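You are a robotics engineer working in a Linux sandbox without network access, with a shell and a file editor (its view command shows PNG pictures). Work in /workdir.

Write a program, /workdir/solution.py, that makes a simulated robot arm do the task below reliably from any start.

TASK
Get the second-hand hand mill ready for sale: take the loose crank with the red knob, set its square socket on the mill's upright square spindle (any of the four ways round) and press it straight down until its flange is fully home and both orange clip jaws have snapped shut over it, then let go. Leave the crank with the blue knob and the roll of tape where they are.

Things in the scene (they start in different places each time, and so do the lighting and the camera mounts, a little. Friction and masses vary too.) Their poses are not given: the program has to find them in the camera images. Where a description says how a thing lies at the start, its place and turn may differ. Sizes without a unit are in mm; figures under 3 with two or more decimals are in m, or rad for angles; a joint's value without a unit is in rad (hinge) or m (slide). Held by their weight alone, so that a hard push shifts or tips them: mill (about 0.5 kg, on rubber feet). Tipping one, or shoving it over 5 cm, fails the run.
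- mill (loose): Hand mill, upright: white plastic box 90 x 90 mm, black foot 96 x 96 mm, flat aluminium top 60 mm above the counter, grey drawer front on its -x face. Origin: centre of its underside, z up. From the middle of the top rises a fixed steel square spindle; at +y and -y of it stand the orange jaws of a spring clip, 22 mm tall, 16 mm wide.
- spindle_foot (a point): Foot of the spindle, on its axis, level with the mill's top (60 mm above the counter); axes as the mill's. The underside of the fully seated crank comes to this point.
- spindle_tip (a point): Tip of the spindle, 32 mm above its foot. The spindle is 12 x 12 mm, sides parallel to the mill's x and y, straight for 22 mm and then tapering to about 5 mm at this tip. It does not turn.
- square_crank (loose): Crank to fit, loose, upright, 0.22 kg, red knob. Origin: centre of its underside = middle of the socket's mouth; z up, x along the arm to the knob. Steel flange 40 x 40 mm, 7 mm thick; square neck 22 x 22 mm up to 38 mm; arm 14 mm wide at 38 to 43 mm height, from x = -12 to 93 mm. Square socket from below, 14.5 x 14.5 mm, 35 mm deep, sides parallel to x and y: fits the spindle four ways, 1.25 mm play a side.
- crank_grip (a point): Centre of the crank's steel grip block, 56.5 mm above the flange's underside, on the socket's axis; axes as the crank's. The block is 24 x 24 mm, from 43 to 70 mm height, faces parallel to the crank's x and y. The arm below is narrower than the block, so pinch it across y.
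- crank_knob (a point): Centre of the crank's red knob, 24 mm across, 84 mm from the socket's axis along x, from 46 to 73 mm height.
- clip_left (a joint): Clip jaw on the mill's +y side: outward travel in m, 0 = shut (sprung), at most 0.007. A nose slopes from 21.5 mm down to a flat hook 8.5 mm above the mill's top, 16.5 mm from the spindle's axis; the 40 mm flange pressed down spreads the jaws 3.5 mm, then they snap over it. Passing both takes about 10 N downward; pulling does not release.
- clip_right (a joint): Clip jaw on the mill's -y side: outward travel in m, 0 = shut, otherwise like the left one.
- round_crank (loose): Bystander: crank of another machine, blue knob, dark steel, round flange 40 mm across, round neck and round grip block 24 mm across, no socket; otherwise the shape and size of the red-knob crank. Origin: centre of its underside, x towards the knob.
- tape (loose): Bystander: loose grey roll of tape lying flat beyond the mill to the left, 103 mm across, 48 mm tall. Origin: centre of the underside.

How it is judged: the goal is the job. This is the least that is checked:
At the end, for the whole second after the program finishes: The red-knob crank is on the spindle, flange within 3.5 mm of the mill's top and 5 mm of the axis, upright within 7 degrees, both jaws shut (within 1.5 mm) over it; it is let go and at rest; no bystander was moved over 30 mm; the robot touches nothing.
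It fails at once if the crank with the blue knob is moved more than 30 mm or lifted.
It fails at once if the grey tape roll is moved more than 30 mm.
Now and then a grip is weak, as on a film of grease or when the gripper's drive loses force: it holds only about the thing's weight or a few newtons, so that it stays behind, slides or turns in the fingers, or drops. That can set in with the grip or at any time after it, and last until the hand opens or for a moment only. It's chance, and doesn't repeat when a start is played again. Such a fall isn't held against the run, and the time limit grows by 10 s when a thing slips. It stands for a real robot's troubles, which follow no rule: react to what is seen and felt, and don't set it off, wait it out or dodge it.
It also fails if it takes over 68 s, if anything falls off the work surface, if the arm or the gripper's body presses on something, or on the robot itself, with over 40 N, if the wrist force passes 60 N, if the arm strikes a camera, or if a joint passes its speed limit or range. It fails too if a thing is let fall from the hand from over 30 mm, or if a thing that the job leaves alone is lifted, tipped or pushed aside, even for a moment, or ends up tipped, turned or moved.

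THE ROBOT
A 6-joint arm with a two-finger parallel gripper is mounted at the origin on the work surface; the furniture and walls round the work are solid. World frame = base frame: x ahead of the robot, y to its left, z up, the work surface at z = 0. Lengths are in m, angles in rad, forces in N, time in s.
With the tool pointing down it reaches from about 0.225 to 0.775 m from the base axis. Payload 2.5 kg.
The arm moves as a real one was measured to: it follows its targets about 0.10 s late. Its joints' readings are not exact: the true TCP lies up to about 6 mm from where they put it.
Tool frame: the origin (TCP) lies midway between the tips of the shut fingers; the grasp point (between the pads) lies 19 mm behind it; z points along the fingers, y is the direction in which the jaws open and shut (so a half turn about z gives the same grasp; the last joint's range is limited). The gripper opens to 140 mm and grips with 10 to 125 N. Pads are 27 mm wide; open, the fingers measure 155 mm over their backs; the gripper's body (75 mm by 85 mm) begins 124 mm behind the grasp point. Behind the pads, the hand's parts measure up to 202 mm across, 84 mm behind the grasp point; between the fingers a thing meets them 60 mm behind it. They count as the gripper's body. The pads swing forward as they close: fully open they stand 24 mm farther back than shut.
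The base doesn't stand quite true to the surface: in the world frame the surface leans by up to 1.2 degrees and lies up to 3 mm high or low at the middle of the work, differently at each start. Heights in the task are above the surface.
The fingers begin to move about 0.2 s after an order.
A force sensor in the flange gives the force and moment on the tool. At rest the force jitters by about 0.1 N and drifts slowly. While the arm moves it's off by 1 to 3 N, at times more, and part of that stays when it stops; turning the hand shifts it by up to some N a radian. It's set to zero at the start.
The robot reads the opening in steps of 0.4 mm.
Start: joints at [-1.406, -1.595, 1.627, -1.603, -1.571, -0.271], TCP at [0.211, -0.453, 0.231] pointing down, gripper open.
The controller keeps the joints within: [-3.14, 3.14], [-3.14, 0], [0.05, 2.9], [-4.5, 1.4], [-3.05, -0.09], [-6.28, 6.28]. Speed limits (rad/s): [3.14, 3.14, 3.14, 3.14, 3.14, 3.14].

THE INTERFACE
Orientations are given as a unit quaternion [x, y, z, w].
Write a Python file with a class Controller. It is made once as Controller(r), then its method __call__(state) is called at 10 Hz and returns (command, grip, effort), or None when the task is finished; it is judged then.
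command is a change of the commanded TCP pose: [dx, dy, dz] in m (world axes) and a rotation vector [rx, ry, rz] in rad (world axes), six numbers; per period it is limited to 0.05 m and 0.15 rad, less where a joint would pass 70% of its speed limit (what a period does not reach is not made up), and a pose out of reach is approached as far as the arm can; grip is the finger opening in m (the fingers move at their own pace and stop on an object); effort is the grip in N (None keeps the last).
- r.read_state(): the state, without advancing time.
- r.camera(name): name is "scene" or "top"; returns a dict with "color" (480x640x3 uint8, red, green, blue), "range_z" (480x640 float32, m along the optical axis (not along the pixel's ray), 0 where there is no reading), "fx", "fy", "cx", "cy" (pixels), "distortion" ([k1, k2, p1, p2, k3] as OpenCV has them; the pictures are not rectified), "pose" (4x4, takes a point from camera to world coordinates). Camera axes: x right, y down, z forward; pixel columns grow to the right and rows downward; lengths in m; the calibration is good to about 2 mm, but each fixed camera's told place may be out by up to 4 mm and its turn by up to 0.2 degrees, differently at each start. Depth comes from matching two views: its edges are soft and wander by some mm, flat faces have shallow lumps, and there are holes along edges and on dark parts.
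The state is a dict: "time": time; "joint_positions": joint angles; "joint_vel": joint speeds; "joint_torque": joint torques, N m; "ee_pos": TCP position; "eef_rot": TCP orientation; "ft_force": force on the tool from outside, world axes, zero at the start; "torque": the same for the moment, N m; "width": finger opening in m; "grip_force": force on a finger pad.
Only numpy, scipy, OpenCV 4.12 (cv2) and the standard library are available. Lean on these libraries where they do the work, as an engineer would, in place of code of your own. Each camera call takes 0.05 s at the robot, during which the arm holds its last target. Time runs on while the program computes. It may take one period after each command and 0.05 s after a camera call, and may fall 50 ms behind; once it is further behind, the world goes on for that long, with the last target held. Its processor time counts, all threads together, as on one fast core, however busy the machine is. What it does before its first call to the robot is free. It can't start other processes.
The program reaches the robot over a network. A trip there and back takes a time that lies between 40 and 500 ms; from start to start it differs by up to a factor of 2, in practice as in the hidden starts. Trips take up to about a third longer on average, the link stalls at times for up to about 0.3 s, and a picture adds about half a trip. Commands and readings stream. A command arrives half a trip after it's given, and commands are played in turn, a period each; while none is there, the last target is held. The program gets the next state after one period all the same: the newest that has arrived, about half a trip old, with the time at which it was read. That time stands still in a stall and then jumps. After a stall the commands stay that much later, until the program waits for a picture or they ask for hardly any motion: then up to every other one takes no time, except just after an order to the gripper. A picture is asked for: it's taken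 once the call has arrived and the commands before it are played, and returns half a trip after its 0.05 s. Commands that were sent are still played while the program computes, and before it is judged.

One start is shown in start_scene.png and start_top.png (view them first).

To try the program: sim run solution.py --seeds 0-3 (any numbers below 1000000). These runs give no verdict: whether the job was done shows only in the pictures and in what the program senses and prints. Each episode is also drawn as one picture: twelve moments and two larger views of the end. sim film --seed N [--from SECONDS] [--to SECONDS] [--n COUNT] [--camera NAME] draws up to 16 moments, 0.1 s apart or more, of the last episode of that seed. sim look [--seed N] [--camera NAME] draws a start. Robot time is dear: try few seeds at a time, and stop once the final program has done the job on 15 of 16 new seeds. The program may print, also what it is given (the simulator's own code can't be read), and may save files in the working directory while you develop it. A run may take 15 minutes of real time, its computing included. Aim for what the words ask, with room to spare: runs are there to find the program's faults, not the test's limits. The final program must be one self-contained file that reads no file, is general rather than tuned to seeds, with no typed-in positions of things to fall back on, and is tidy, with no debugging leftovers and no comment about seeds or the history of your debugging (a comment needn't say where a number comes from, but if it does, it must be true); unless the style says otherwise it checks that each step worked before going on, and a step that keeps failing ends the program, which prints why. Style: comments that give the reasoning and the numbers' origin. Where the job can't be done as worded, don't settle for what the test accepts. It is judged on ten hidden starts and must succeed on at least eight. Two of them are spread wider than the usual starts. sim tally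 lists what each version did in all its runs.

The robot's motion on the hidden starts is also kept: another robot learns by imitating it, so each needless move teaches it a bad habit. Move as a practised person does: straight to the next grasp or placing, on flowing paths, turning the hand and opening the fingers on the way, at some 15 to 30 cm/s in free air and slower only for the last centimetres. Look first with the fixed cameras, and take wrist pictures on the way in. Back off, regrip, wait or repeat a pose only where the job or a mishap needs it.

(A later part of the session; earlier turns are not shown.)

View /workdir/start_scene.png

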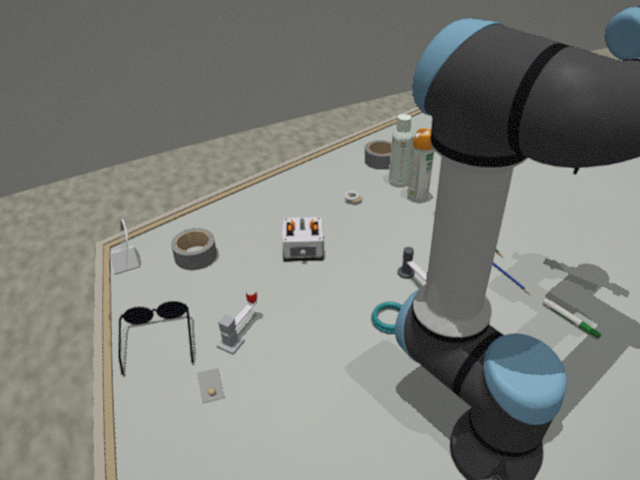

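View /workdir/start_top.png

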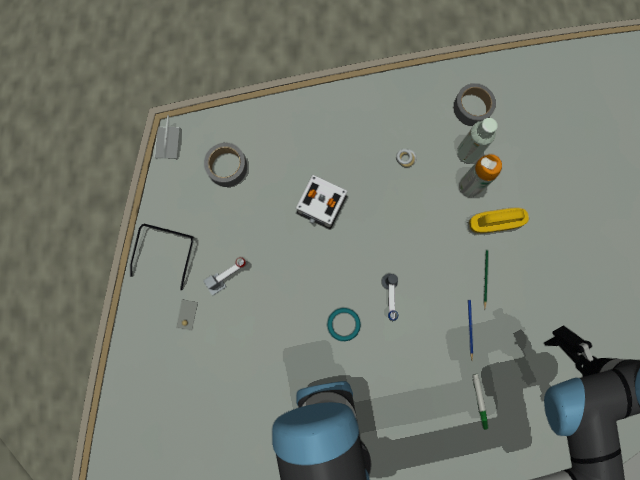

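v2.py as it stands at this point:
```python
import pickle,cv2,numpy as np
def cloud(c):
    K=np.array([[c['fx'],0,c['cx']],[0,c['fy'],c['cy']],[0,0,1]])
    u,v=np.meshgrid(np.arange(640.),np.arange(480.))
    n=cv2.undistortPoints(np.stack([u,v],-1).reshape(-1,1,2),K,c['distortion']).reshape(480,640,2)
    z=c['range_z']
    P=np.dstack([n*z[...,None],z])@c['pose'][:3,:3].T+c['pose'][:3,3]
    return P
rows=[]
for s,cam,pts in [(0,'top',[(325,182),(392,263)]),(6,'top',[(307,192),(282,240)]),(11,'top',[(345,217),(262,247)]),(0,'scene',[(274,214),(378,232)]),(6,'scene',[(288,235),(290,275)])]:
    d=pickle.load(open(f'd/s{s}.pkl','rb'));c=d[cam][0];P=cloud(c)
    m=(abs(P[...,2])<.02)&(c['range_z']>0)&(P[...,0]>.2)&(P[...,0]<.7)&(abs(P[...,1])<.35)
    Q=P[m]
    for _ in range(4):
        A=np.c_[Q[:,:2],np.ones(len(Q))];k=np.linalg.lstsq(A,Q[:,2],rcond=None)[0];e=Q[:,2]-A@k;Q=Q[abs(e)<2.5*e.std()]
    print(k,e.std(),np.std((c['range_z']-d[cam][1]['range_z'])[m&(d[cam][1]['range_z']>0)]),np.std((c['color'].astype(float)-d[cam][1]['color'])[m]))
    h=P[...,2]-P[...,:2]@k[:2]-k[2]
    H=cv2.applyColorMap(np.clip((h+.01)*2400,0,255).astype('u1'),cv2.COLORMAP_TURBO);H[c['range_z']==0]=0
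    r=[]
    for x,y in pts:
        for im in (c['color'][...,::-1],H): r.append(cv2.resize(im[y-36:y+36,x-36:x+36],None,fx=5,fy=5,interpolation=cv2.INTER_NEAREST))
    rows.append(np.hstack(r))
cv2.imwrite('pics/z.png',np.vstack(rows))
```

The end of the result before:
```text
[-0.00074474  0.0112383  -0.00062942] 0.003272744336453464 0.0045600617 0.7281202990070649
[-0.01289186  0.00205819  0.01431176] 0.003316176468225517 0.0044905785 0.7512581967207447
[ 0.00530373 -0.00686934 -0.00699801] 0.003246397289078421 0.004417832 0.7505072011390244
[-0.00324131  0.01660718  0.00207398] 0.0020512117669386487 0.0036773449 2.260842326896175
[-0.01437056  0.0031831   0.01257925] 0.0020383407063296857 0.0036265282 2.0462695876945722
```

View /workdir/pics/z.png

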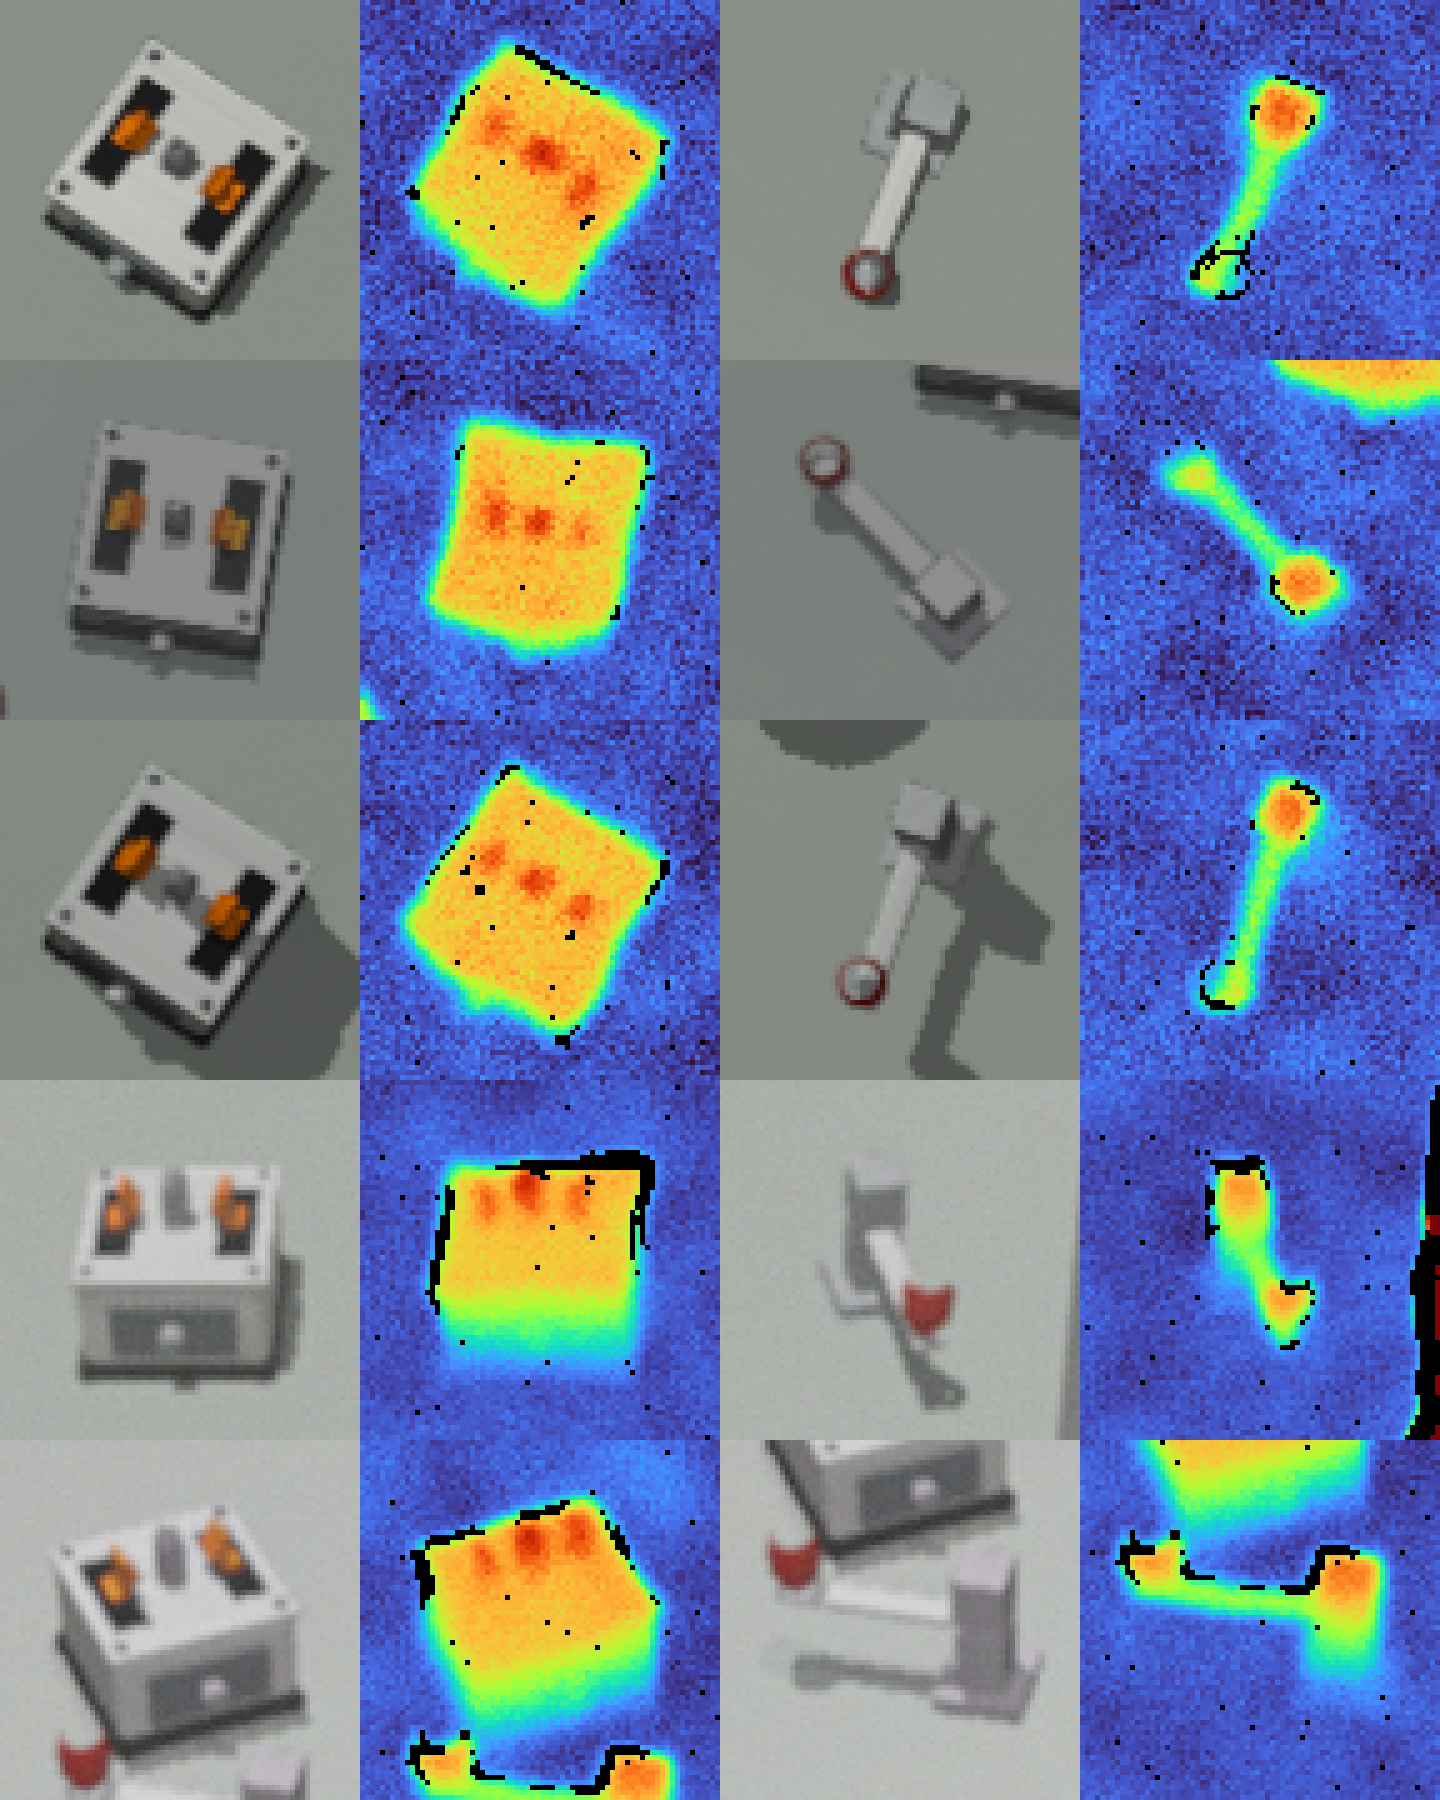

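```bash
cd /workdir; cat > v3.py <<'E'
import pickle,cv2,numpy as np
from scipy import ndimage as ni
exec(open('v2.py').read().split('rows=[]')[0])
def proj(c,X):
    q=(X-c['pose'][:3,3])@c['pose'][:3,:3];n=q[...,:2]/q[...,2:];n=n*(1+c['distortion'][0]*(n**2).sum(-1,keepdims=True))
    return (n*[c['fx'],c['fy']]+[c['cx'],c['cy']]).astype('f4')
acc=[];res={'top':[],'scene':[]}
for s in range(12):
  d=pickle.load(open(f'd/s{s}.pkl','rb'));o=[]
  for cam in ('scene','top'):
    c=d[cam][0];P=cloud(c)
    m=(abs(P[...,2])<.03)&(c['range_z']>0)&(P[...,0]>.1)&(P[...,0]<.75)&(abs(P[...,1])<.45)
    Q=P[m]
    for _ in range(4):
        A=np.c_[Q[:,:2]-[.45,0],np.ones(len(Q))];k=np.linalg.lstsq(A,Q[:,2],rcond=None)[0];e=Q[:,2]-A@k;Q=Q[abs(e)<2.5*e.std()]
    h=P[...,2]-(P[...,:2]-[.45,0])@k[:2]-k[2]; o+=list(k*1000)
    res[cam].append(cv2.resize(cv2.applyColorMap(np.clip(cv2.medianBlur(h.astype('f4'),5)*16000+128,0,255).astype('u1'),cv2.COLORMAP_TURBO),None,fx=.6,fy=.6))
  hsv=cv2.cvtColor(c['color'],cv2.COLOR_RGB2HSV)
  m=(hsv[...,0]>8)&(hsv[...,0]<22)&(hsv[...,1]>120)&(h>.055)&(h<.095)&(abs(P[...,1])<.17)
  Q=P[m];ce=Q.mean(0);v=np.linalg.svd(Q[:,:2]-ce[:2])[2][0];v*=np.sign(v[1]);ey=np.r_[v,0];ex=np.r_[v[1],-v[0],0]
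  ce[2]=(ce[:2]-[.45,0])@k[:2]+k[2]+.06
  g=(np.arange(480)-239.5)*.00025
  uv=proj(c,ce+g[None,:,None]*ex+g[:,None,None]*ey)
  im=cv2.remap(c['color'],uv,None,cv2.INTER_CUBIC).astype('f4')
  if acc:
    W=np.eye(2,3,dtype='f4');mk=np.zeros((480,480),'u1');mk[70:410,70:410]=1
    _,W=cv2.findTransformECC(acc[0][...,2].copy(),im[...,2].copy(),W,cv2.MOTION_EUCLIDEAN,(3,100,1e-6),mk,1)
    im=cv2.warpAffine(im,W,(480,480),flags=cv2.WARP_INVERSE_MAP|1)
  acc.append(im)
  top=(np.abs((P-ce)@ex)<.035)&(np.abs((P-ce)@ex)>.018)&(np.abs((P-ce)@ey)<.035)
  print(s,np.round(o,1),ce.round(3),np.median(h[top]).round(4), np.percentile(h[(P[...,0]>.45)&(P[...,1]<-.3)&(c['range_z']>0)],99.8))
A=np.mean(acc,0).clip(0,255).astype('u1')[...,::-1];A=cv2.resize(A,(960,960))
for i in range(0,961,40): cv2.line(A,(i,0),(i,960),(0,255,0) if i==480 else (120,90,0),1);cv2.line(A,(0,i),(960,i),(0,255,0) if i==480 else (120,90,0),1)
cv2.imwrite('pics/z.png',A)
cv2.imwrite('pics/r.png',np.vstack([np.hstack(res[c][:4]) for c in res]))
E
python3 v3.py; sim look --seed 4; sim look --seed 4 --camera x; ls pics
```

View /workdir/pics/z.png

View /workdir/pics/r.png

```text
0 [-3.6 15.4  0.7 -0.2 11.6 -0.8] [0.685 0.021 0.059] 0.0602 0.2009863220542854
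1 [-15.4   2.6  -3.6 -17.4   0.5   4.2] [ 0.643 -0.003  0.061] 0.0601 0.1981280015046906
2 [ 4.4 16.6 -5.8  5.5 15.1 -4.5] [0.615 0.025 0.057] 0.0608 0.19992058160181578
3 [20.6  3.3 -4.1 19.3  3.5 -1.5] [ 0.655 -0.06   0.062] 0.059 0.2010468982170343
4 [-13.1  -4.2   4.6 -14.8  -3.4   0.9] [0.663 0.111 0.057] 0.06 0.19909095984920727
5 [-1.3 16.1  0.2 -3.4 17.  -6.7] [0.552 0.073 0.054] 0.0609 0.20157268715766843
6 [-13.7   3.9   6.  -12.9   1.7   8.4] [0.639 0.047 0.066] 0.06 0.20077326706809207
7 [ 8.7 16.4 -1.1 12.2 17.1  1.5] [ 0.536 -0.073  0.061] 0.0587 0.19983785184530775
8 [-5.  -3.2  4.  -8.1 -1.  -0.1] [ 0.648 -0.017  0.058] 0.0597 0.200931699294848
9 [-11.3  -4.    1.6 -12.9  -7.9   1.3] [0.636 0.006 0.059] 0.0616 0.2006302036405602
10 [-13.7   9.    7.9 -14.2  10.8   3.8] [ 0.616 -0.002  0.061] 0.0608 0.1988821282517544
11 [ 5.4 -7.3 -2.5  5.6 -7.  -4.7] [ 0.6   -0.036  0.056] 0.0598 0.1991646779168085
picture: /workdir/pics/look_1.png
look_1.png
r.png
scene.png
top.png
z.png
refused: cameras: scene, top
```

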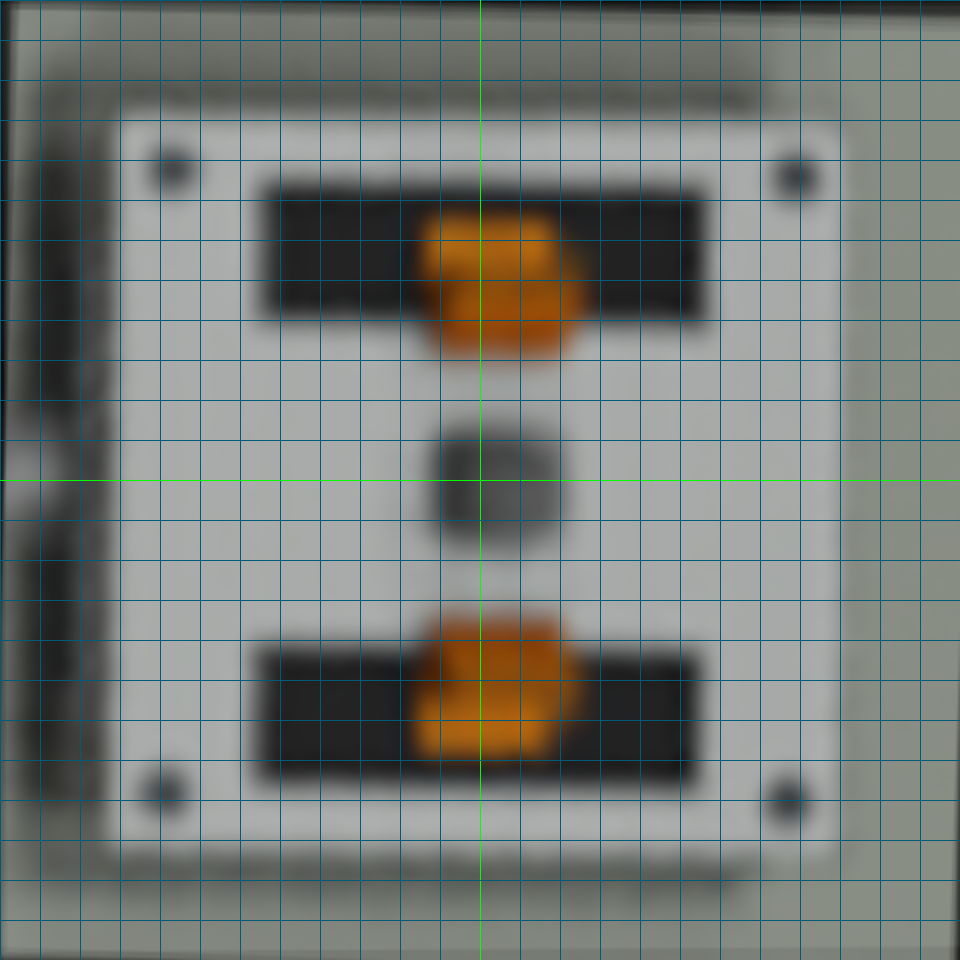

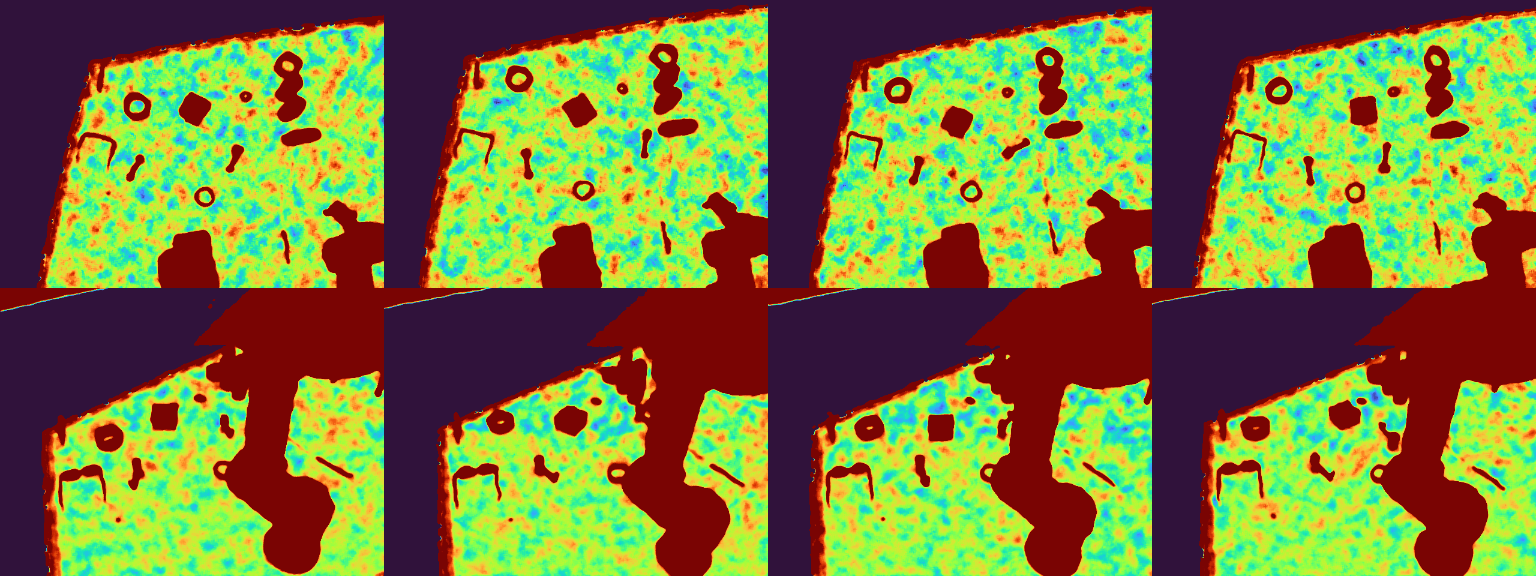

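```bash
cd /workdir; cat > vision.py <<'E'
import cv2
import numpy as np
from scipy import ndimage
from scipy.spatial.transform import Rotation

MM = 1e-3
X, Y, Z = np.eye(3)


def unit(v):
    return v / np.linalg.norm(v, axis=-1, keepdims=True)


def turn(rotvec):
    return Rotation.from_rotvec(rotvec).as_matrix()


def turn_between(start, end):
    """Rotation vector (world axes) that takes one orientation to another."""
    return Rotation.from_matrix(end @ start.T).as_rotvec()


def angle(u, v):
    return np.arccos(np.clip(u @ v, -1, 1))


class Pose:
    def __init__(self, R, p):
        self.R, self.p = np.array(R, float), np.array(p, float)

    def __call__(self, points):
        return np.asarray(points) @ self.R.T + self.p

    def __matmul__(self, other):
        return Pose(self.R @ other.R, self(other.p))

    def inv(self):
        return Pose(self.R.T, -self.p @ self.R)

    def moved(self, shift):
        return Pose(self.R, self.p + shift)


# ---------------------------------------------------------------- shapes

def box(x0, x1, y0, y1, z0, z1):
    return np.array([[x0, y0, z0], [x1, y1, z1]]) * MM


class Shape:
    """Boxes (and perhaps one ball), with points strewn along the edges and over the faces."""

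    def __init__(self, boxes, screens=(), ball=None):
        self.solids = np.array(list(boxes) + list(screens))    # screens only hide edges
        self.ball = ball
        points, tangents = [], []
        for lo, hi in boxes:
            for a, b, c in ((0, 1, 2), (1, 2, 0), (2, 0, 1)):
                n = int((hi[a] - lo[a]) / (3 * MM))            # a pixel covers some 2.4 mm
                for pb in {lo[b], hi[b]}:
                    for pc in {lo[c], hi[c]}:
                        for i in range(n):
                            p = np.empty(3)
                            p[[a, b, c]] = lo[a] + (hi[a] - lo[a]) * (i + .5) / n, pb, pc
                            points.append(p)
                            tangents.append(np.eye(3)[a])
        self.points, self.tangents = np.array(points), np.array(tangents)

    def trace(self, eye, rays, shrink=0.):
        """Multiple of each ray at which it first meets the shape (inf: never), in its frame."""
        first = np.full(len(rays), np.inf)
        inverse = 1 / np.where(rays == 0, 1e-12, rays).T
        for lo, hi in self.solids:
            if (hi - lo).min() > 2 * shrink:
                a, b = (lo + shrink - eye)[:, None] * inverse, (hi - shrink - eye)[:, None] * inverse
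                enter, leave = np.minimum(a, b).max(0), np.maximum(a, b).min(0)
                first = np.where(enter < leave, np.minimum(first, enter), first)
        if self.ball:
            centre, radius = self.ball
            a, b = (rays ** 2).sum(1), rays @ (centre - eye)
            root = b ** 2 - a * (((centre - eye) ** 2).sum() - (radius - shrink) ** 2)
            first = np.where(root > 0, np.minimum(first, (b - np.sqrt(abs(root))) / a), first)
        return first

    def edges(self, eye):
        """The edge points and their tangents that can be seen from eye (in the shape's frame)."""
        points, tangents = self.points, self.tangents
        if self.ball:
            centre, radius = self.ball
            _, u, v = np.linalg.svd((centre - eye)[None])[2]
            t = np.linspace(0, 2 * np.pi, 28, endpoint=False)[:, None]
            points = np.vstack([points, centre + radius * (np.cos(t) * u + np.sin(t) * v)])
            tangents = np.vstack([tangents, np.cos(t) * v - np.sin(t) * u])
        seen = self.trace(eye, points - eye, shrink=.2 * MM) > 1
        return points[seen], tangents[seen]


KNOB = np.array([84, 0, 60]) * MM
CRANK = Shape([box(-20, 20, -20, 20, 0, 7), box(-11, 11, -11, 11, 7, 38),
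               box(-12, 93, -7, 7, 38, 43), box(-12, 12, -12, 12, 43, 70)], ball=(KNOB, 12 * MM))
MILL = Shape([box(-48, 48, -48, 48, 0, 5), box(-45, 45, -45, 45, 5, 60),
              box(-28, 28, 20.5, 37.5, 60, 60), box(-28, 28, -37.5, -20.5, 60, 60)],
             screens=[box(-9, 9, 16, 35, 60, 82), box(-9, 9, -35, -16, 60, 82), box(-7, 7, -7, 7, 60, 92)])


class View:
    """One picture, with the means to compare a shape with it."""
    _rays = {}

    def __init__(self, shot):
        self.pose = Pose(shot["pose"][:3, :3], shot["pose"][:3, 3])
        self.focal = np.array([shot["fx"], shot["fy"]])
        self.centre = np.array([shot["cx"], shot["cy"]])
        self.distortion = np.asarray(shot["distortion"], float)
        self.color = shot["color"].astype(np.float32)
        self.depth = shot["range_z"]
        lens = (*self.focal, *self.centre, *self.distortion)
        if lens not in self._rays:
            K = np.array([[lens[0], 0, lens[2]], [0, lens[1], lens[3]], [0, 0, 1]])
            rows, cols = self.depth.shape
            grid = np.dstack(np.meshgrid(np.arange(cols), np.arange(rows))).astype(np.float32)
            flat = cv2.undistortPoints(grid.reshape(-1, 1, 2), K, self.distortion)
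            self._rays[lens] = np.dstack([flat.reshape(rows, cols, 2), np.ones_like(self.depth)])
        self.rays = cv2.transform(self._rays[lens], self.pose.R)       # world axes, unit depth
        self.points = self.rays * self.depth[..., None] + self.pose.p.astype(np.float32)

    def project(self, points):
        q = (points - self.pose.p) @ self.pose.R
        x, y = q[..., 0] / q[..., 2], q[..., 1] / q[..., 2]
        k1, k2, p1, p2, k3 = self.distortion
        r2 = x * x + y * y
        gain = 1 + r2 * (k1 + r2 * (k2 + r2 * k3)) + 2 * (p1 * y + p2 * x)
        return np.stack([x * gain + p2 * r2, y * gain + p1 * r2], -1) * self.focal + self.centre

    def counter(self):
        P = self.points[::4, ::4][self.depth[::4, ::4] > 0].astype(float)
        P = P[(abs(P[:, 2]) < .03) & (P[:, 0] > .1) & (np.hypot(P[:, 0], P[:, 1]) < .8)]
        for _ in range(5):
            A = np.c_[P[:, :2], np.ones(len(P))]
            k = np.linalg.lstsq(A, P[:, 2], rcond=None)[0]
            miss = P[:, 2] - A @ k
            P = P[abs(miss) < 2.5 * miss.std()]
        return Pose(turn([k[1], -k[0], 0]), k[2] * Z)

    def on_level(self, ray, counter, height):
        up = counter.R[:, 2]
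        return self.pose.p + ray * (height + (counter.p - self.pose.p) @ up) / (ray @ up)

    def edge_scorer(self, shape, pose):
        points, tangents = shape.edges(pose.inv()(self.pose.p))
        along = unit(self.project(pose(points + MM * tangents)) - self.project(pose(points)))
        across = .7 * along[:, ::-1] * [1, -1]

        def score(R, p):
            pixels = self.project(points @ R.transpose(0, 2, 1) + p[:, None])
            a, b = (cv2.remap(self.color, (pixels + s).astype(np.float32), None, cv2.INTER_CUBIC)
                    for s in (across, -across))
            contrast = np.sqrt(((a - b) ** 2).sum(-1) / ((a + b + 20) ** 2).sum(-1))
            return (contrast / (contrast + .06)).mean(1)
        return score


def refine(views, shape, pose, shifts, turns, pivot=np.zeros(3), rounds=9, tries=120):
    rng = np.random.default_rng(0)
    basis = np.vstack([np.c_[shifts, np.zeros((len(shifts), 3))], np.c_[np.zeros((len(turns), 3)), np.reshape(turns,(-1,3))]])
    scorers = [v.edge_scorer(shape, pose) for v in views]
    def place(k):
        d = k @ basis
        R = turn(d[:, 3:]) @ pose.R
        return R, pose(pivot) + d[:, :3] - R @ pivot
    k = rng.uniform(-1, 1, (4 * tries, len(basis)))
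    for _ in range(rounds):
        R, p = place(k)
        s = np.mean([f(R, p) for f in scorers], 0)
        order = np.argsort(-s)[:12]
        elite = k[order]
        k = np.vstack([elite, rng.multivariate_normal(elite[:4].mean(0), 1.3 * np.atleast_2d(np.cov(elite.T)), tries)])
    return Pose(R[order[0]], p[order[0]]), s[order[0]]


def blobs(mask, join):
    labels, n = ndimage.label(cv2.dilate(mask.astype(np.uint8), np.ones((join, join), np.uint8)))
    rows, cols = np.nonzero(mask)
    ids = labels[rows, cols]
    return [(rows[ids == i], cols[ids == i]) for i in range(1, n + 1) if (ids == i).sum() >= 5]


def find_mill(view, counter):
    r, g, b = cv2.split(view.color)
    best = None, 0
    for pixels in blobs((r > 1.15 * g) & (g > 1.35 * b) & (r - b > 35), 19):
        if not 20 < len(pixels[0]) < 300: continue
        h = counter.inv()(view.points[pixels][view.depth[pixels] > 0])[:, 2]
        if not len(h) or not .05 < np.median(h) < .09: continue
        P = counter.inv()([view.on_level(ray, counter, .069) for ray in view.rays[pixels]])
        v = np.linalg.svd(P - P.mean(0), full_matrices=False)[2][0]
        guess = counter @ Pose(turn(Z * np.arctan2(-v[0], v[1])), P.mean(0) * [1, 1, 0])
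        fit = refine([view], MILL, guess, 4 * MM * counter.R.T[:2], [.08 * counter.R[:, 2]])
        best = max(best, fit, key=lambda f: f[1])
    return best


def find_crank(view, counter):
    r, g, b = cv2.split(view.color)
    height = (view.points - counter.p) @ counter.R[:, 2]
    height[view.depth == 0] = np.nan
    probes = np.array([[0, 0, 70], [6, 6, 70], [6, -6, 70], [-6, 6, 70], [-6, -6, 70], [25, 0, 43], [35, 0, 43], [45, 0, 43], [55, 0, 43]]) * MM
    best = None, 0
    for pixels in blobs((r > 1.4 * g) & (r > 1.4 * b) & (r - g > 18) & (g - b < .25 * (r - g)), 5):
        knob = view.on_level(view.rays[pixels].mean(0), counter, KNOB[2])
        R = counter.R @ turn(np.radians(np.arange(0, 360, 2))[:, None] * Z)
        px = view.project((probes - KNOB) @ R.transpose(0, 2, 1) + knob)
        h = ndimage.map_coordinates(height, [px[..., 1], px[..., 0]], order=0)
        e = np.nan_to_num(np.minimum(abs(h - probes[:, 2]), .04), nan=.02).mean(1)
        i = e.argmin()
        fit = refine([view], CRANK, Pose(R[i], knob - R[i] @ KNOB), 4 * MM * counter.R.T[:2], [.1 * counter.R[:, 2]], KNOB)
        print('  blob', len(pixels[0]), e[i].round(4), fit[1])
        best = max(best, fit, key=lambda f: f[1])
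    return best
E
cat > draw.py <<'E'
import cv2,numpy as np
def crop(view,items,c=None,h=32,f=6):
    if c is None: c=items[0][1]([.035,0,.04] if items[0][0].ball else [0,0,.04])
    x,y=view.project(np.array(c)).round().astype(int)
    im=cv2.resize(view.color[y-h:y+h,x-h:x+h,::-1],None,fx=f,fy=f,interpolation=cv2.INTER_CUBIC).clip(0,255).astype('u1')
    for sh,po in items:
        for u in view.project(po(sh.edges(po.inv()(view.pose.p))[0])):
            cv2.circle(im,tuple(((u-[x-h,y-h]+.5)*f-.5).round().astype(int).tolist()),1,(0,255,0),-1)
    return im
def sheet(ims,n,name='pics/z.png'):
    ims=ims+[ims[0]*0]*(-len(ims)%n)
    cv2.imwrite(name,np.vstack([np.hstack(ims[i:i+n]) for i in range(0,len(ims),n)]))
E
cat > t1.py <<'E'
from vision import *;from draw import *;import pickle,time
np.set_printoptions(suppress=True,precision=1)
ims=[]
for s in range(12):
    d=pickle.load(open(f'd/s{s}.pkl','rb'));t=time.process_time()
    T,S=View(d['top'][0]),View(d['scene'][0]);ct,cs=T.counter(),S.counter()
    m,sm=find_mill(T,ct);c,sc=find_crank(T,ct)
    m2,sm2=refine([S],MILL,cs@ct.inv()@m,.014*cs.R.T[:2],[.02*Z])
    c2,sc2=refine([S],CRANK,m2@m.inv()@c,.004*cs.R.T[:2],[.04*Z])
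    print(s,m.p*1e3,c.p*1e3,'%.2f %.2f %.2f %.2f'%(sm,sc,sm2,sc2),(m2.p-m.p)*1e3,(c2.p-c.p)*1e3,np.degrees([turn_between(m.R,m2.R)[2],turn_between(c.R,c2.R)[2]]),round(time.process_time()-t,2))
    if s in(0,1,4,6,9): ims+=[crop(T,[(MILL,m)]),crop(T,[(CRANK,c)]),crop(S,[(MILL,m2)]),crop(S,[(CRANK,c2)])]
sheet(ims,4)
E
OMP_NUM_THREADS=1 python3 t1.py
```

View /workdir/pics/z.png

```text
  blob 37 0.004 0.6100514
0 [684.3  22.4  -0.5] [ 519.4 -149.2   -2.5] 0.77 0.61 0.61 0.50 [-8.7 -1.8  0.8] [-8.1 -2.4  0.8] [-0.7 -2.4] 0.35
  blob 25 0.0071 0.6100704
1 [642.1  -3.9   0.8] [ 539.8 -267.8    2.2] 0.75 0.61 0.66 0.52 [ 6.6 -4.2 -7.4] [ 9.4 -8.9 -7.9] [ 1.8 -1.4] 0.28
  blob 30 0.0039 0.58309203
2 [615.3  27.9  -3.1] [ 482.9 -173.3   -6.9] 0.77 0.58 0.64 0.48 [-5.   2.7 -1.5] [-6.2  5.  -1.8] [-1.   1.4] 0.27
  blob 25 0.0077 0.65336096
3 [654.6 -59.9   2.2] [ 423.  -137.9   -2.4] 0.79 0.65 0.67 0.54 [ 3.8  3.6 -2.2] [ 2.8  2.8 -2.6] [-0.9 -0.6] 0.27
  blob 22 0.0081 0.63566256
4 [661.6 112.   -2.6] [538.8 -35.1  -0.3] 0.76 0.64 0.66 0.49 [2.6 1.8 3.8] [ 5.1 -0.3  3.7] [ 1.9 -1.6] 0.28
  blob 20 0.0047 0.6156468
5 [550.9  74.4  -5.6] [420.9 172.8  -3.5] 0.80 0.62 0.68 0.60 [2.3 1.  6.8] [1.2 0.8 6.4] [-0.8 -0.5] 0.35
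  blob 14 0.0114 0.6126983
6 [636.6  45.3   6.2] [487.8  77.2   8.2] 0.72 0.61 0.63 0.48 [ 2.2  4.  -2.4] [ 4.   3.5 -2.3] [-1.7  1.1] 0.29
  blob 34 0.006 0.66190404
7 [535.  -71.7   1.5] [ 428.1 -251.2   -3. ] 0.77 0.66 0.65 0.20 [-5.3  1.4 -3.1] [-13.9   9.7  -2.5] [-1.6 -4.4] 0.28
  blob 27 0.0054 0.64585793
8 [646.9 -17.9  -1.7] [481.7 195.5  -0.5] 0.77 0.65 0.63 0.51 [3.  1.7 4.8] [2.9 3.5 3.7] [0.6 3. ] 0.36
  blob 26 0.006 0.6356872
9 [633.7   4.9  -0.9] [471.4 269.5  -0.8] 0.79 0.64 0.67 0.52 [-8.8  3.4  0.6] [-9.7  1.8  1.3] [ 0.8 -0.4] 0.28
  blob 23 0.0075 0.59504575
10 [614.   -1.5   1.4] [ 581.5 -180.8   -0.2] 0.77 0.60 0.60 0.48 [-5.   2.3  4.2] [-6.3  3.6  4.6] [ 0.  -0.8] 0.27
  blob 15 0.0083 0.5792739
11 [598.8 -35.6  -3.7] [563.2 148.2  -5.1] 0.78 0.58 0.64 0.50 [1.  3.3 2.2] [-0.4  0.9  2.1] [ 0.3 -0.5] 0.27
```

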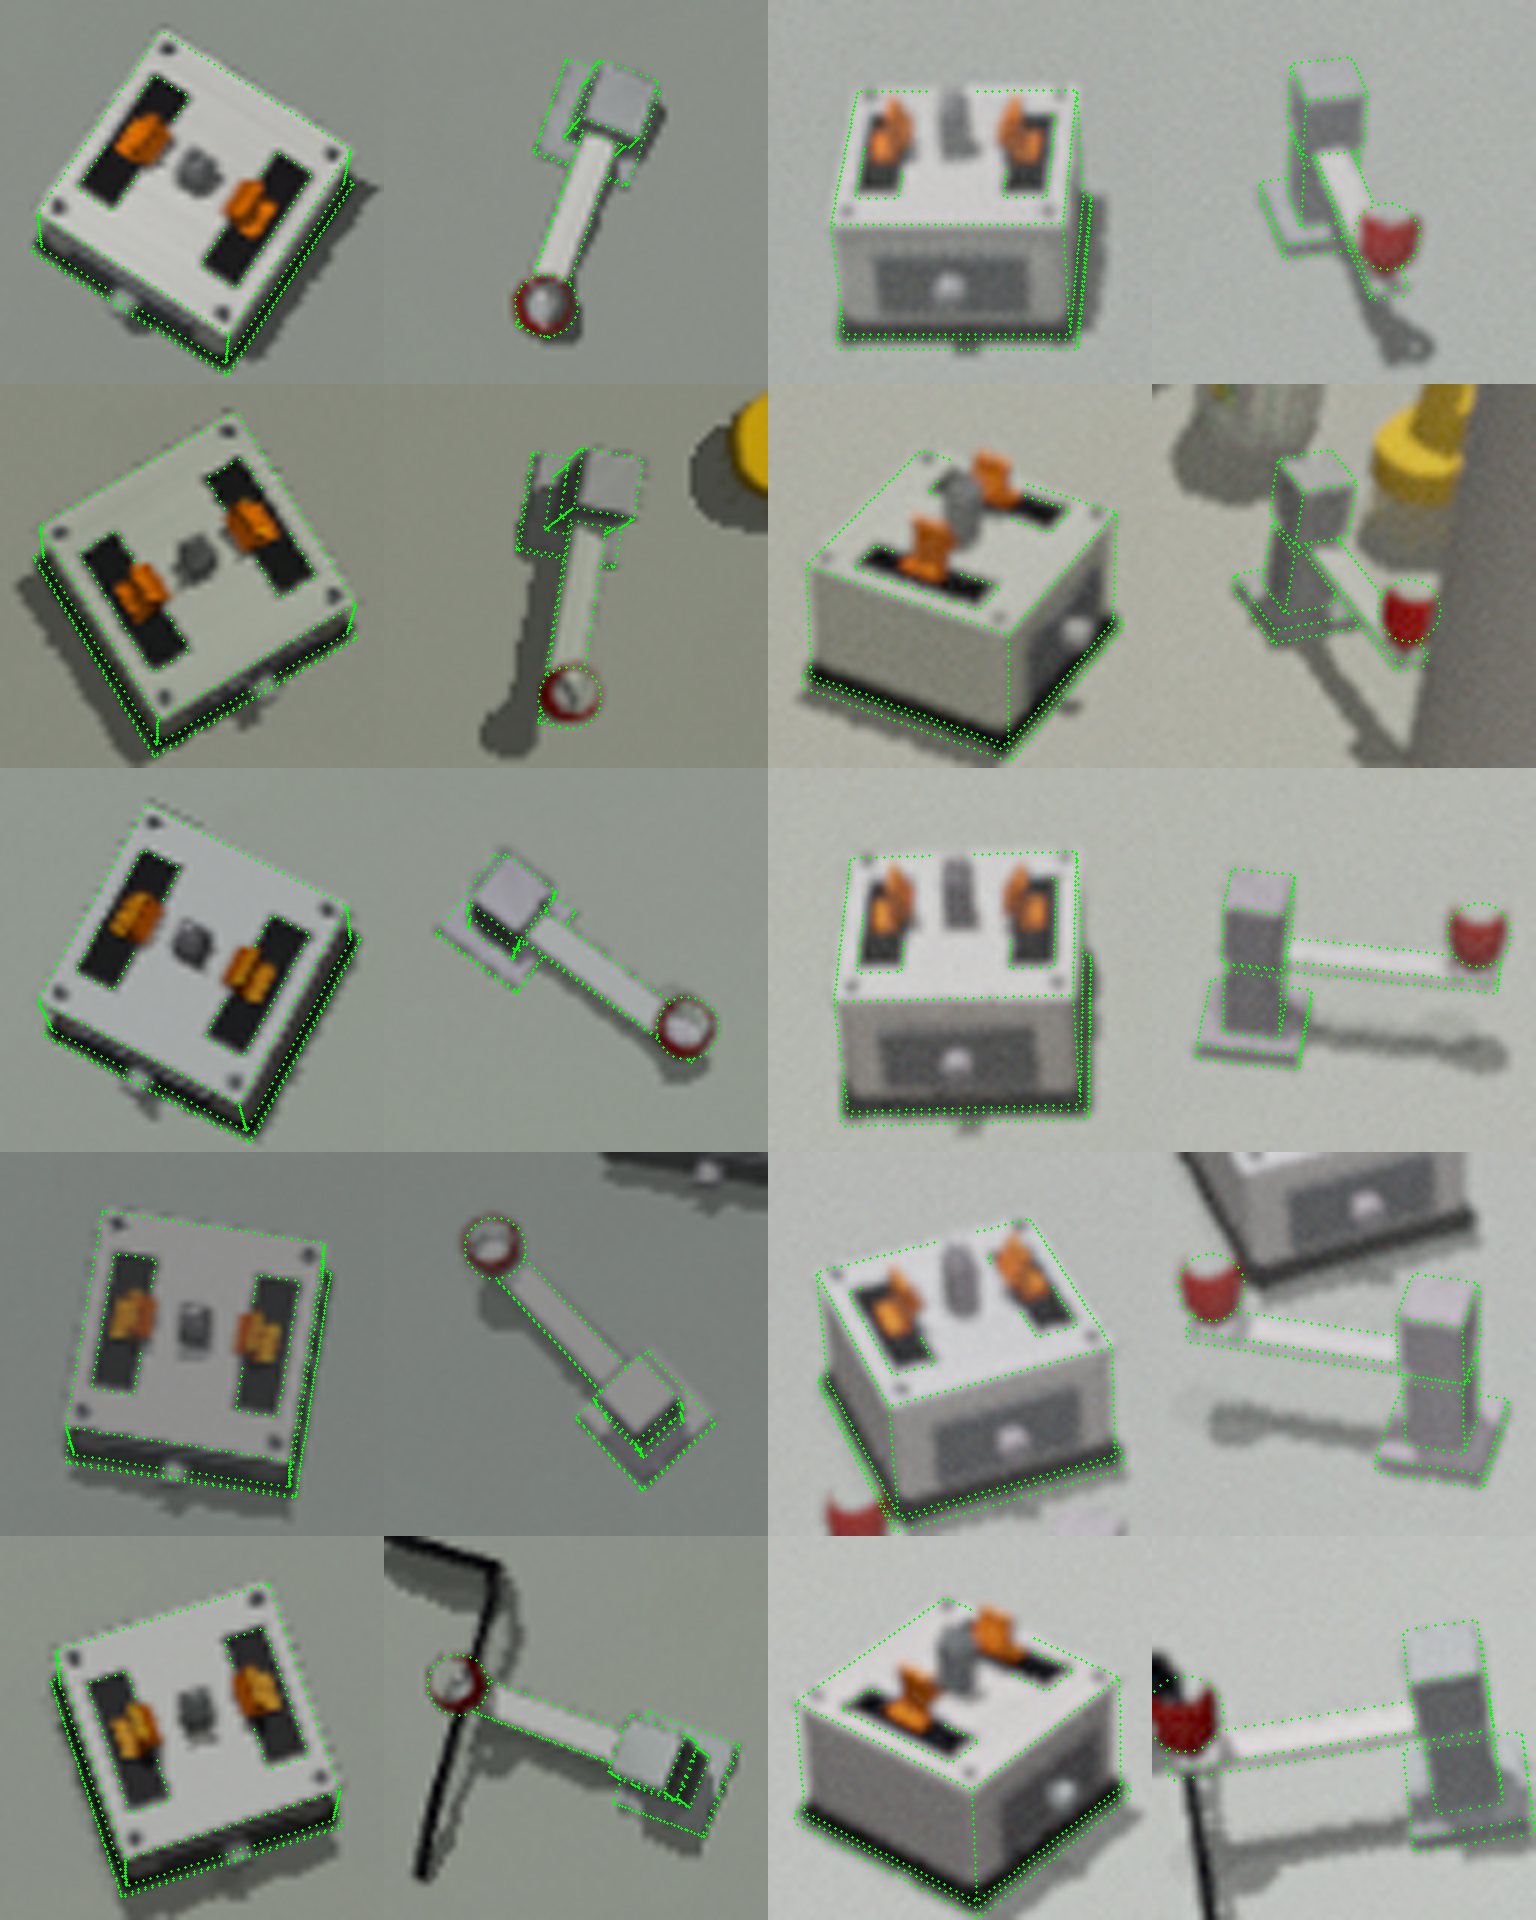

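```bash
cd /workdir; python3 - <<'E'
s=open('vision.py').read()
s=s.replace("""            contrast = np.sqrt(((a - b) ** 2).sum(-1) / ((a + b + 20) ** 2).sum(-1))
            return (contrast / (contrast + .06)).mean(1)""","""            contrast = np.sqrt((a - b) ** 2 @ np.ones(3, np.float32) / 3) / self.brightness
            return (contrast / (contrast + G[0])).mean(1)""").replace("MM = 1e-3","MM = 1e-3\nG=[.1,.7]").replace("across = .7","across = G[1]")
s=s.replace("""        self.depth = shot["range_z"]
""","""        self.depth = shot["range_z"]
        self.brightness = np.percentile(self.color[::8, ::8], 70)
""").replace("        print('  blob', len(pixels[0]), e[i].round(4), fit[1])\n","")
open('vision.py','w').write(s)
E
cat > t2.py <<'E'
from vision import *;import vision,pickle
np.set_printoptions(suppress=True,precision=2)
D=[]
for s in range(12):
    d=pickle.load(open(f'd/s{s}.pkl','rb'));T,S=View(d['top'][0]),View(d['scene'][0]);D.append((T,S,T.counter(),S.counter()))
def ev(tag):
    o=[]
    for i,(T,S,ct,cs) in enumerate(D):
        if i==7: continue
        m,sm=find_mill(T,ct);c,sc=find_crank(T,ct)
        m2,sm2=refine([S],vision.MILL,cs@ct.inv()@m,.014*cs.R.T[:2],[.02*Z])
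        c2,sc2=refine([S],CRANK,(cs@ct.inv()@c).moved(m2.p-(cs@ct.inv()@m).p),.004*cs.R.T[:2],[.04*Z])
        o.append([sm*10,sm2*10,*((c2.p-c.p)-(m2.p-m.p))[:2]*1e3,*np.degrees([turn_between(m.R,m2.R)[2],turn_between(c.R,c2.R)[2]])])
    print(tag,np.mean(o,0),np.std(o,0)[2:])
sc=[box(-9, 9, 16, 35, 60, 82), box(-9, 9, -35, -16, 60, 82), box(-7, 7, -7, 7, 60, 92)]
def mk(f,t,f0=0,z=60): vision.MILL=Shape([box(-48,48,-48,48,f0,f0),box(-45,45,-45,45,f,f),box(-t,t,-t,t,60,60),box(-28, 28, 20.5, 37.5, z, z), box(-28, 28, -37.5, -20.5, z, z)],sc+[box(-45,45,-45,45,0,60)])
for f,t,f0,z in[(5,45,0,60),(5,46,0,60),(7,46,0,60),(9,46,0,60),(7,46,1.5,60),(7,46,0,60.6)]: mk(f,t,f0,z);ev((f,t,f0,z))
mk(6,46)
for g in [(.03,.5),(.1,.5),(.3,.5),(1,.5),(.3,.8)]: G[:]=g;ev(g)
E
OMP_NUM_THREADS=1 python3 t2.py
```

```text
(5, 45, 0, 60) [ 7.67  6.29  0.19 -1.07 -0.   -0.17] [0.96 1.57 0.37 1.77]
(5, 46, 0, 60) [ 7.67  6.34 -0.46 -0.76 -0.06 -0.21] [1.5  1.38 0.29 1.79]
(7, 46, 0, 60) [ 7.63  6.51 -2.37 -0.12  0.08 -0.2 ] [1.19 1.69 0.3  1.77]
(9, 46, 0, 60) [ 7.62  6.63 -1.13 -0.45  0.02 -0.21] [1.22 1.45 0.3  1.79]
(7, 46, 1.5, 60) [ 7.64  6.56 -2.18 -0.25  0.04 -0.19] [1.18 1.68 0.27 1.76]
(7, 46, 0, 60.6) [ 7.64  6.51 -2.29 -0.17  0.06 -0.2 ] [1.23 1.7  0.31 1.76]
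(0.03, 0.5) [ 8.85  7.98 -2.07  0.16 -0.09 -0.34] [1.65 1.74 0.35 1.23]
(0.1, 0.5) [ 7.2   5.79 -2.7   0.45 -0.01 -0.43] [1.37 1.68 0.35 1.21]
(0.3, 0.5) [ 4.95  3.45 -2.61  0.68  0.27 -0.11] [1.05 1.58 0.42 1.08]
(1, 0.5) [ 2.48  1.5  -2.49  0.81  0.04  0.05] [1.2  1.15 0.4  0.95]
(0.3, 0.8) [ 5.68  4.27 -3.09  0.89  0.1   0.05] [1.22 1.88 0.38 1.32]
```

```bash
cd /workdir; sed -i '/^def mk/,$d' t2.py; cat >> t2.py <<'E'
def mk(t): vision.MILL=Shape(([box(-t,t,-t,t,60,60)] if t else [])+[box(-28, 28, 20.5, 37.5, 60, 60), box(-28, 28, -37.5, -20.5, 60, 60)],sc)
for g in [(.3,.5),(1,.5),(1,.35)]:
  G[:]=g
  for t in(0,45,46): mk(t);ev((g,t))
E
OMP_NUM_THREADS=1 python3 t2.py
```

```text
((0.3, 0.5), 0) [ 6.5   5.4  -2.02  0.39  0.12 -0.11] [1.16 1.39 0.38 1.08]
((0.3, 0.5), 45) [ 5.4   3.43 -0.1  -0.5   0.14 -0.1 ] [0.99 1.21 0.37 1.09]
((0.3, 0.5), 46) [ 5.44  3.55 -0.54 -0.34  0.1  -0.12] [0.91 1.22 0.41 1.07]
((1, 0.5), 0) [ 3.59  2.64 -1.99  0.5   0.1   0.06] [1.26 1.09 0.39 0.95]
((1, 0.5), 45) [ 2.76  1.48 -0.06 -0.41  0.19  0.08] [1.21 0.94 0.4  0.95]
((1, 0.5), 46) [ 2.82  1.55 -0.36 -0.23  0.08  0.07] [1.13 0.96 0.44 0.95]
((1, 0.35), 0) [ 2.92  2.06 -2.07  0.53 -0.03  0.02] [1.28 0.86 0.25 0.92]
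((1, 0.35), 45) [ 2.21  1.13 -0.   -0.45  0.19  0.02] [1.21 0.76 0.65 0.94]
((1, 0.35), 46) [ 2.27  1.19 -0.29 -0.33  0.09  0.05] [1.19 0.8  0.45 0.94]
```

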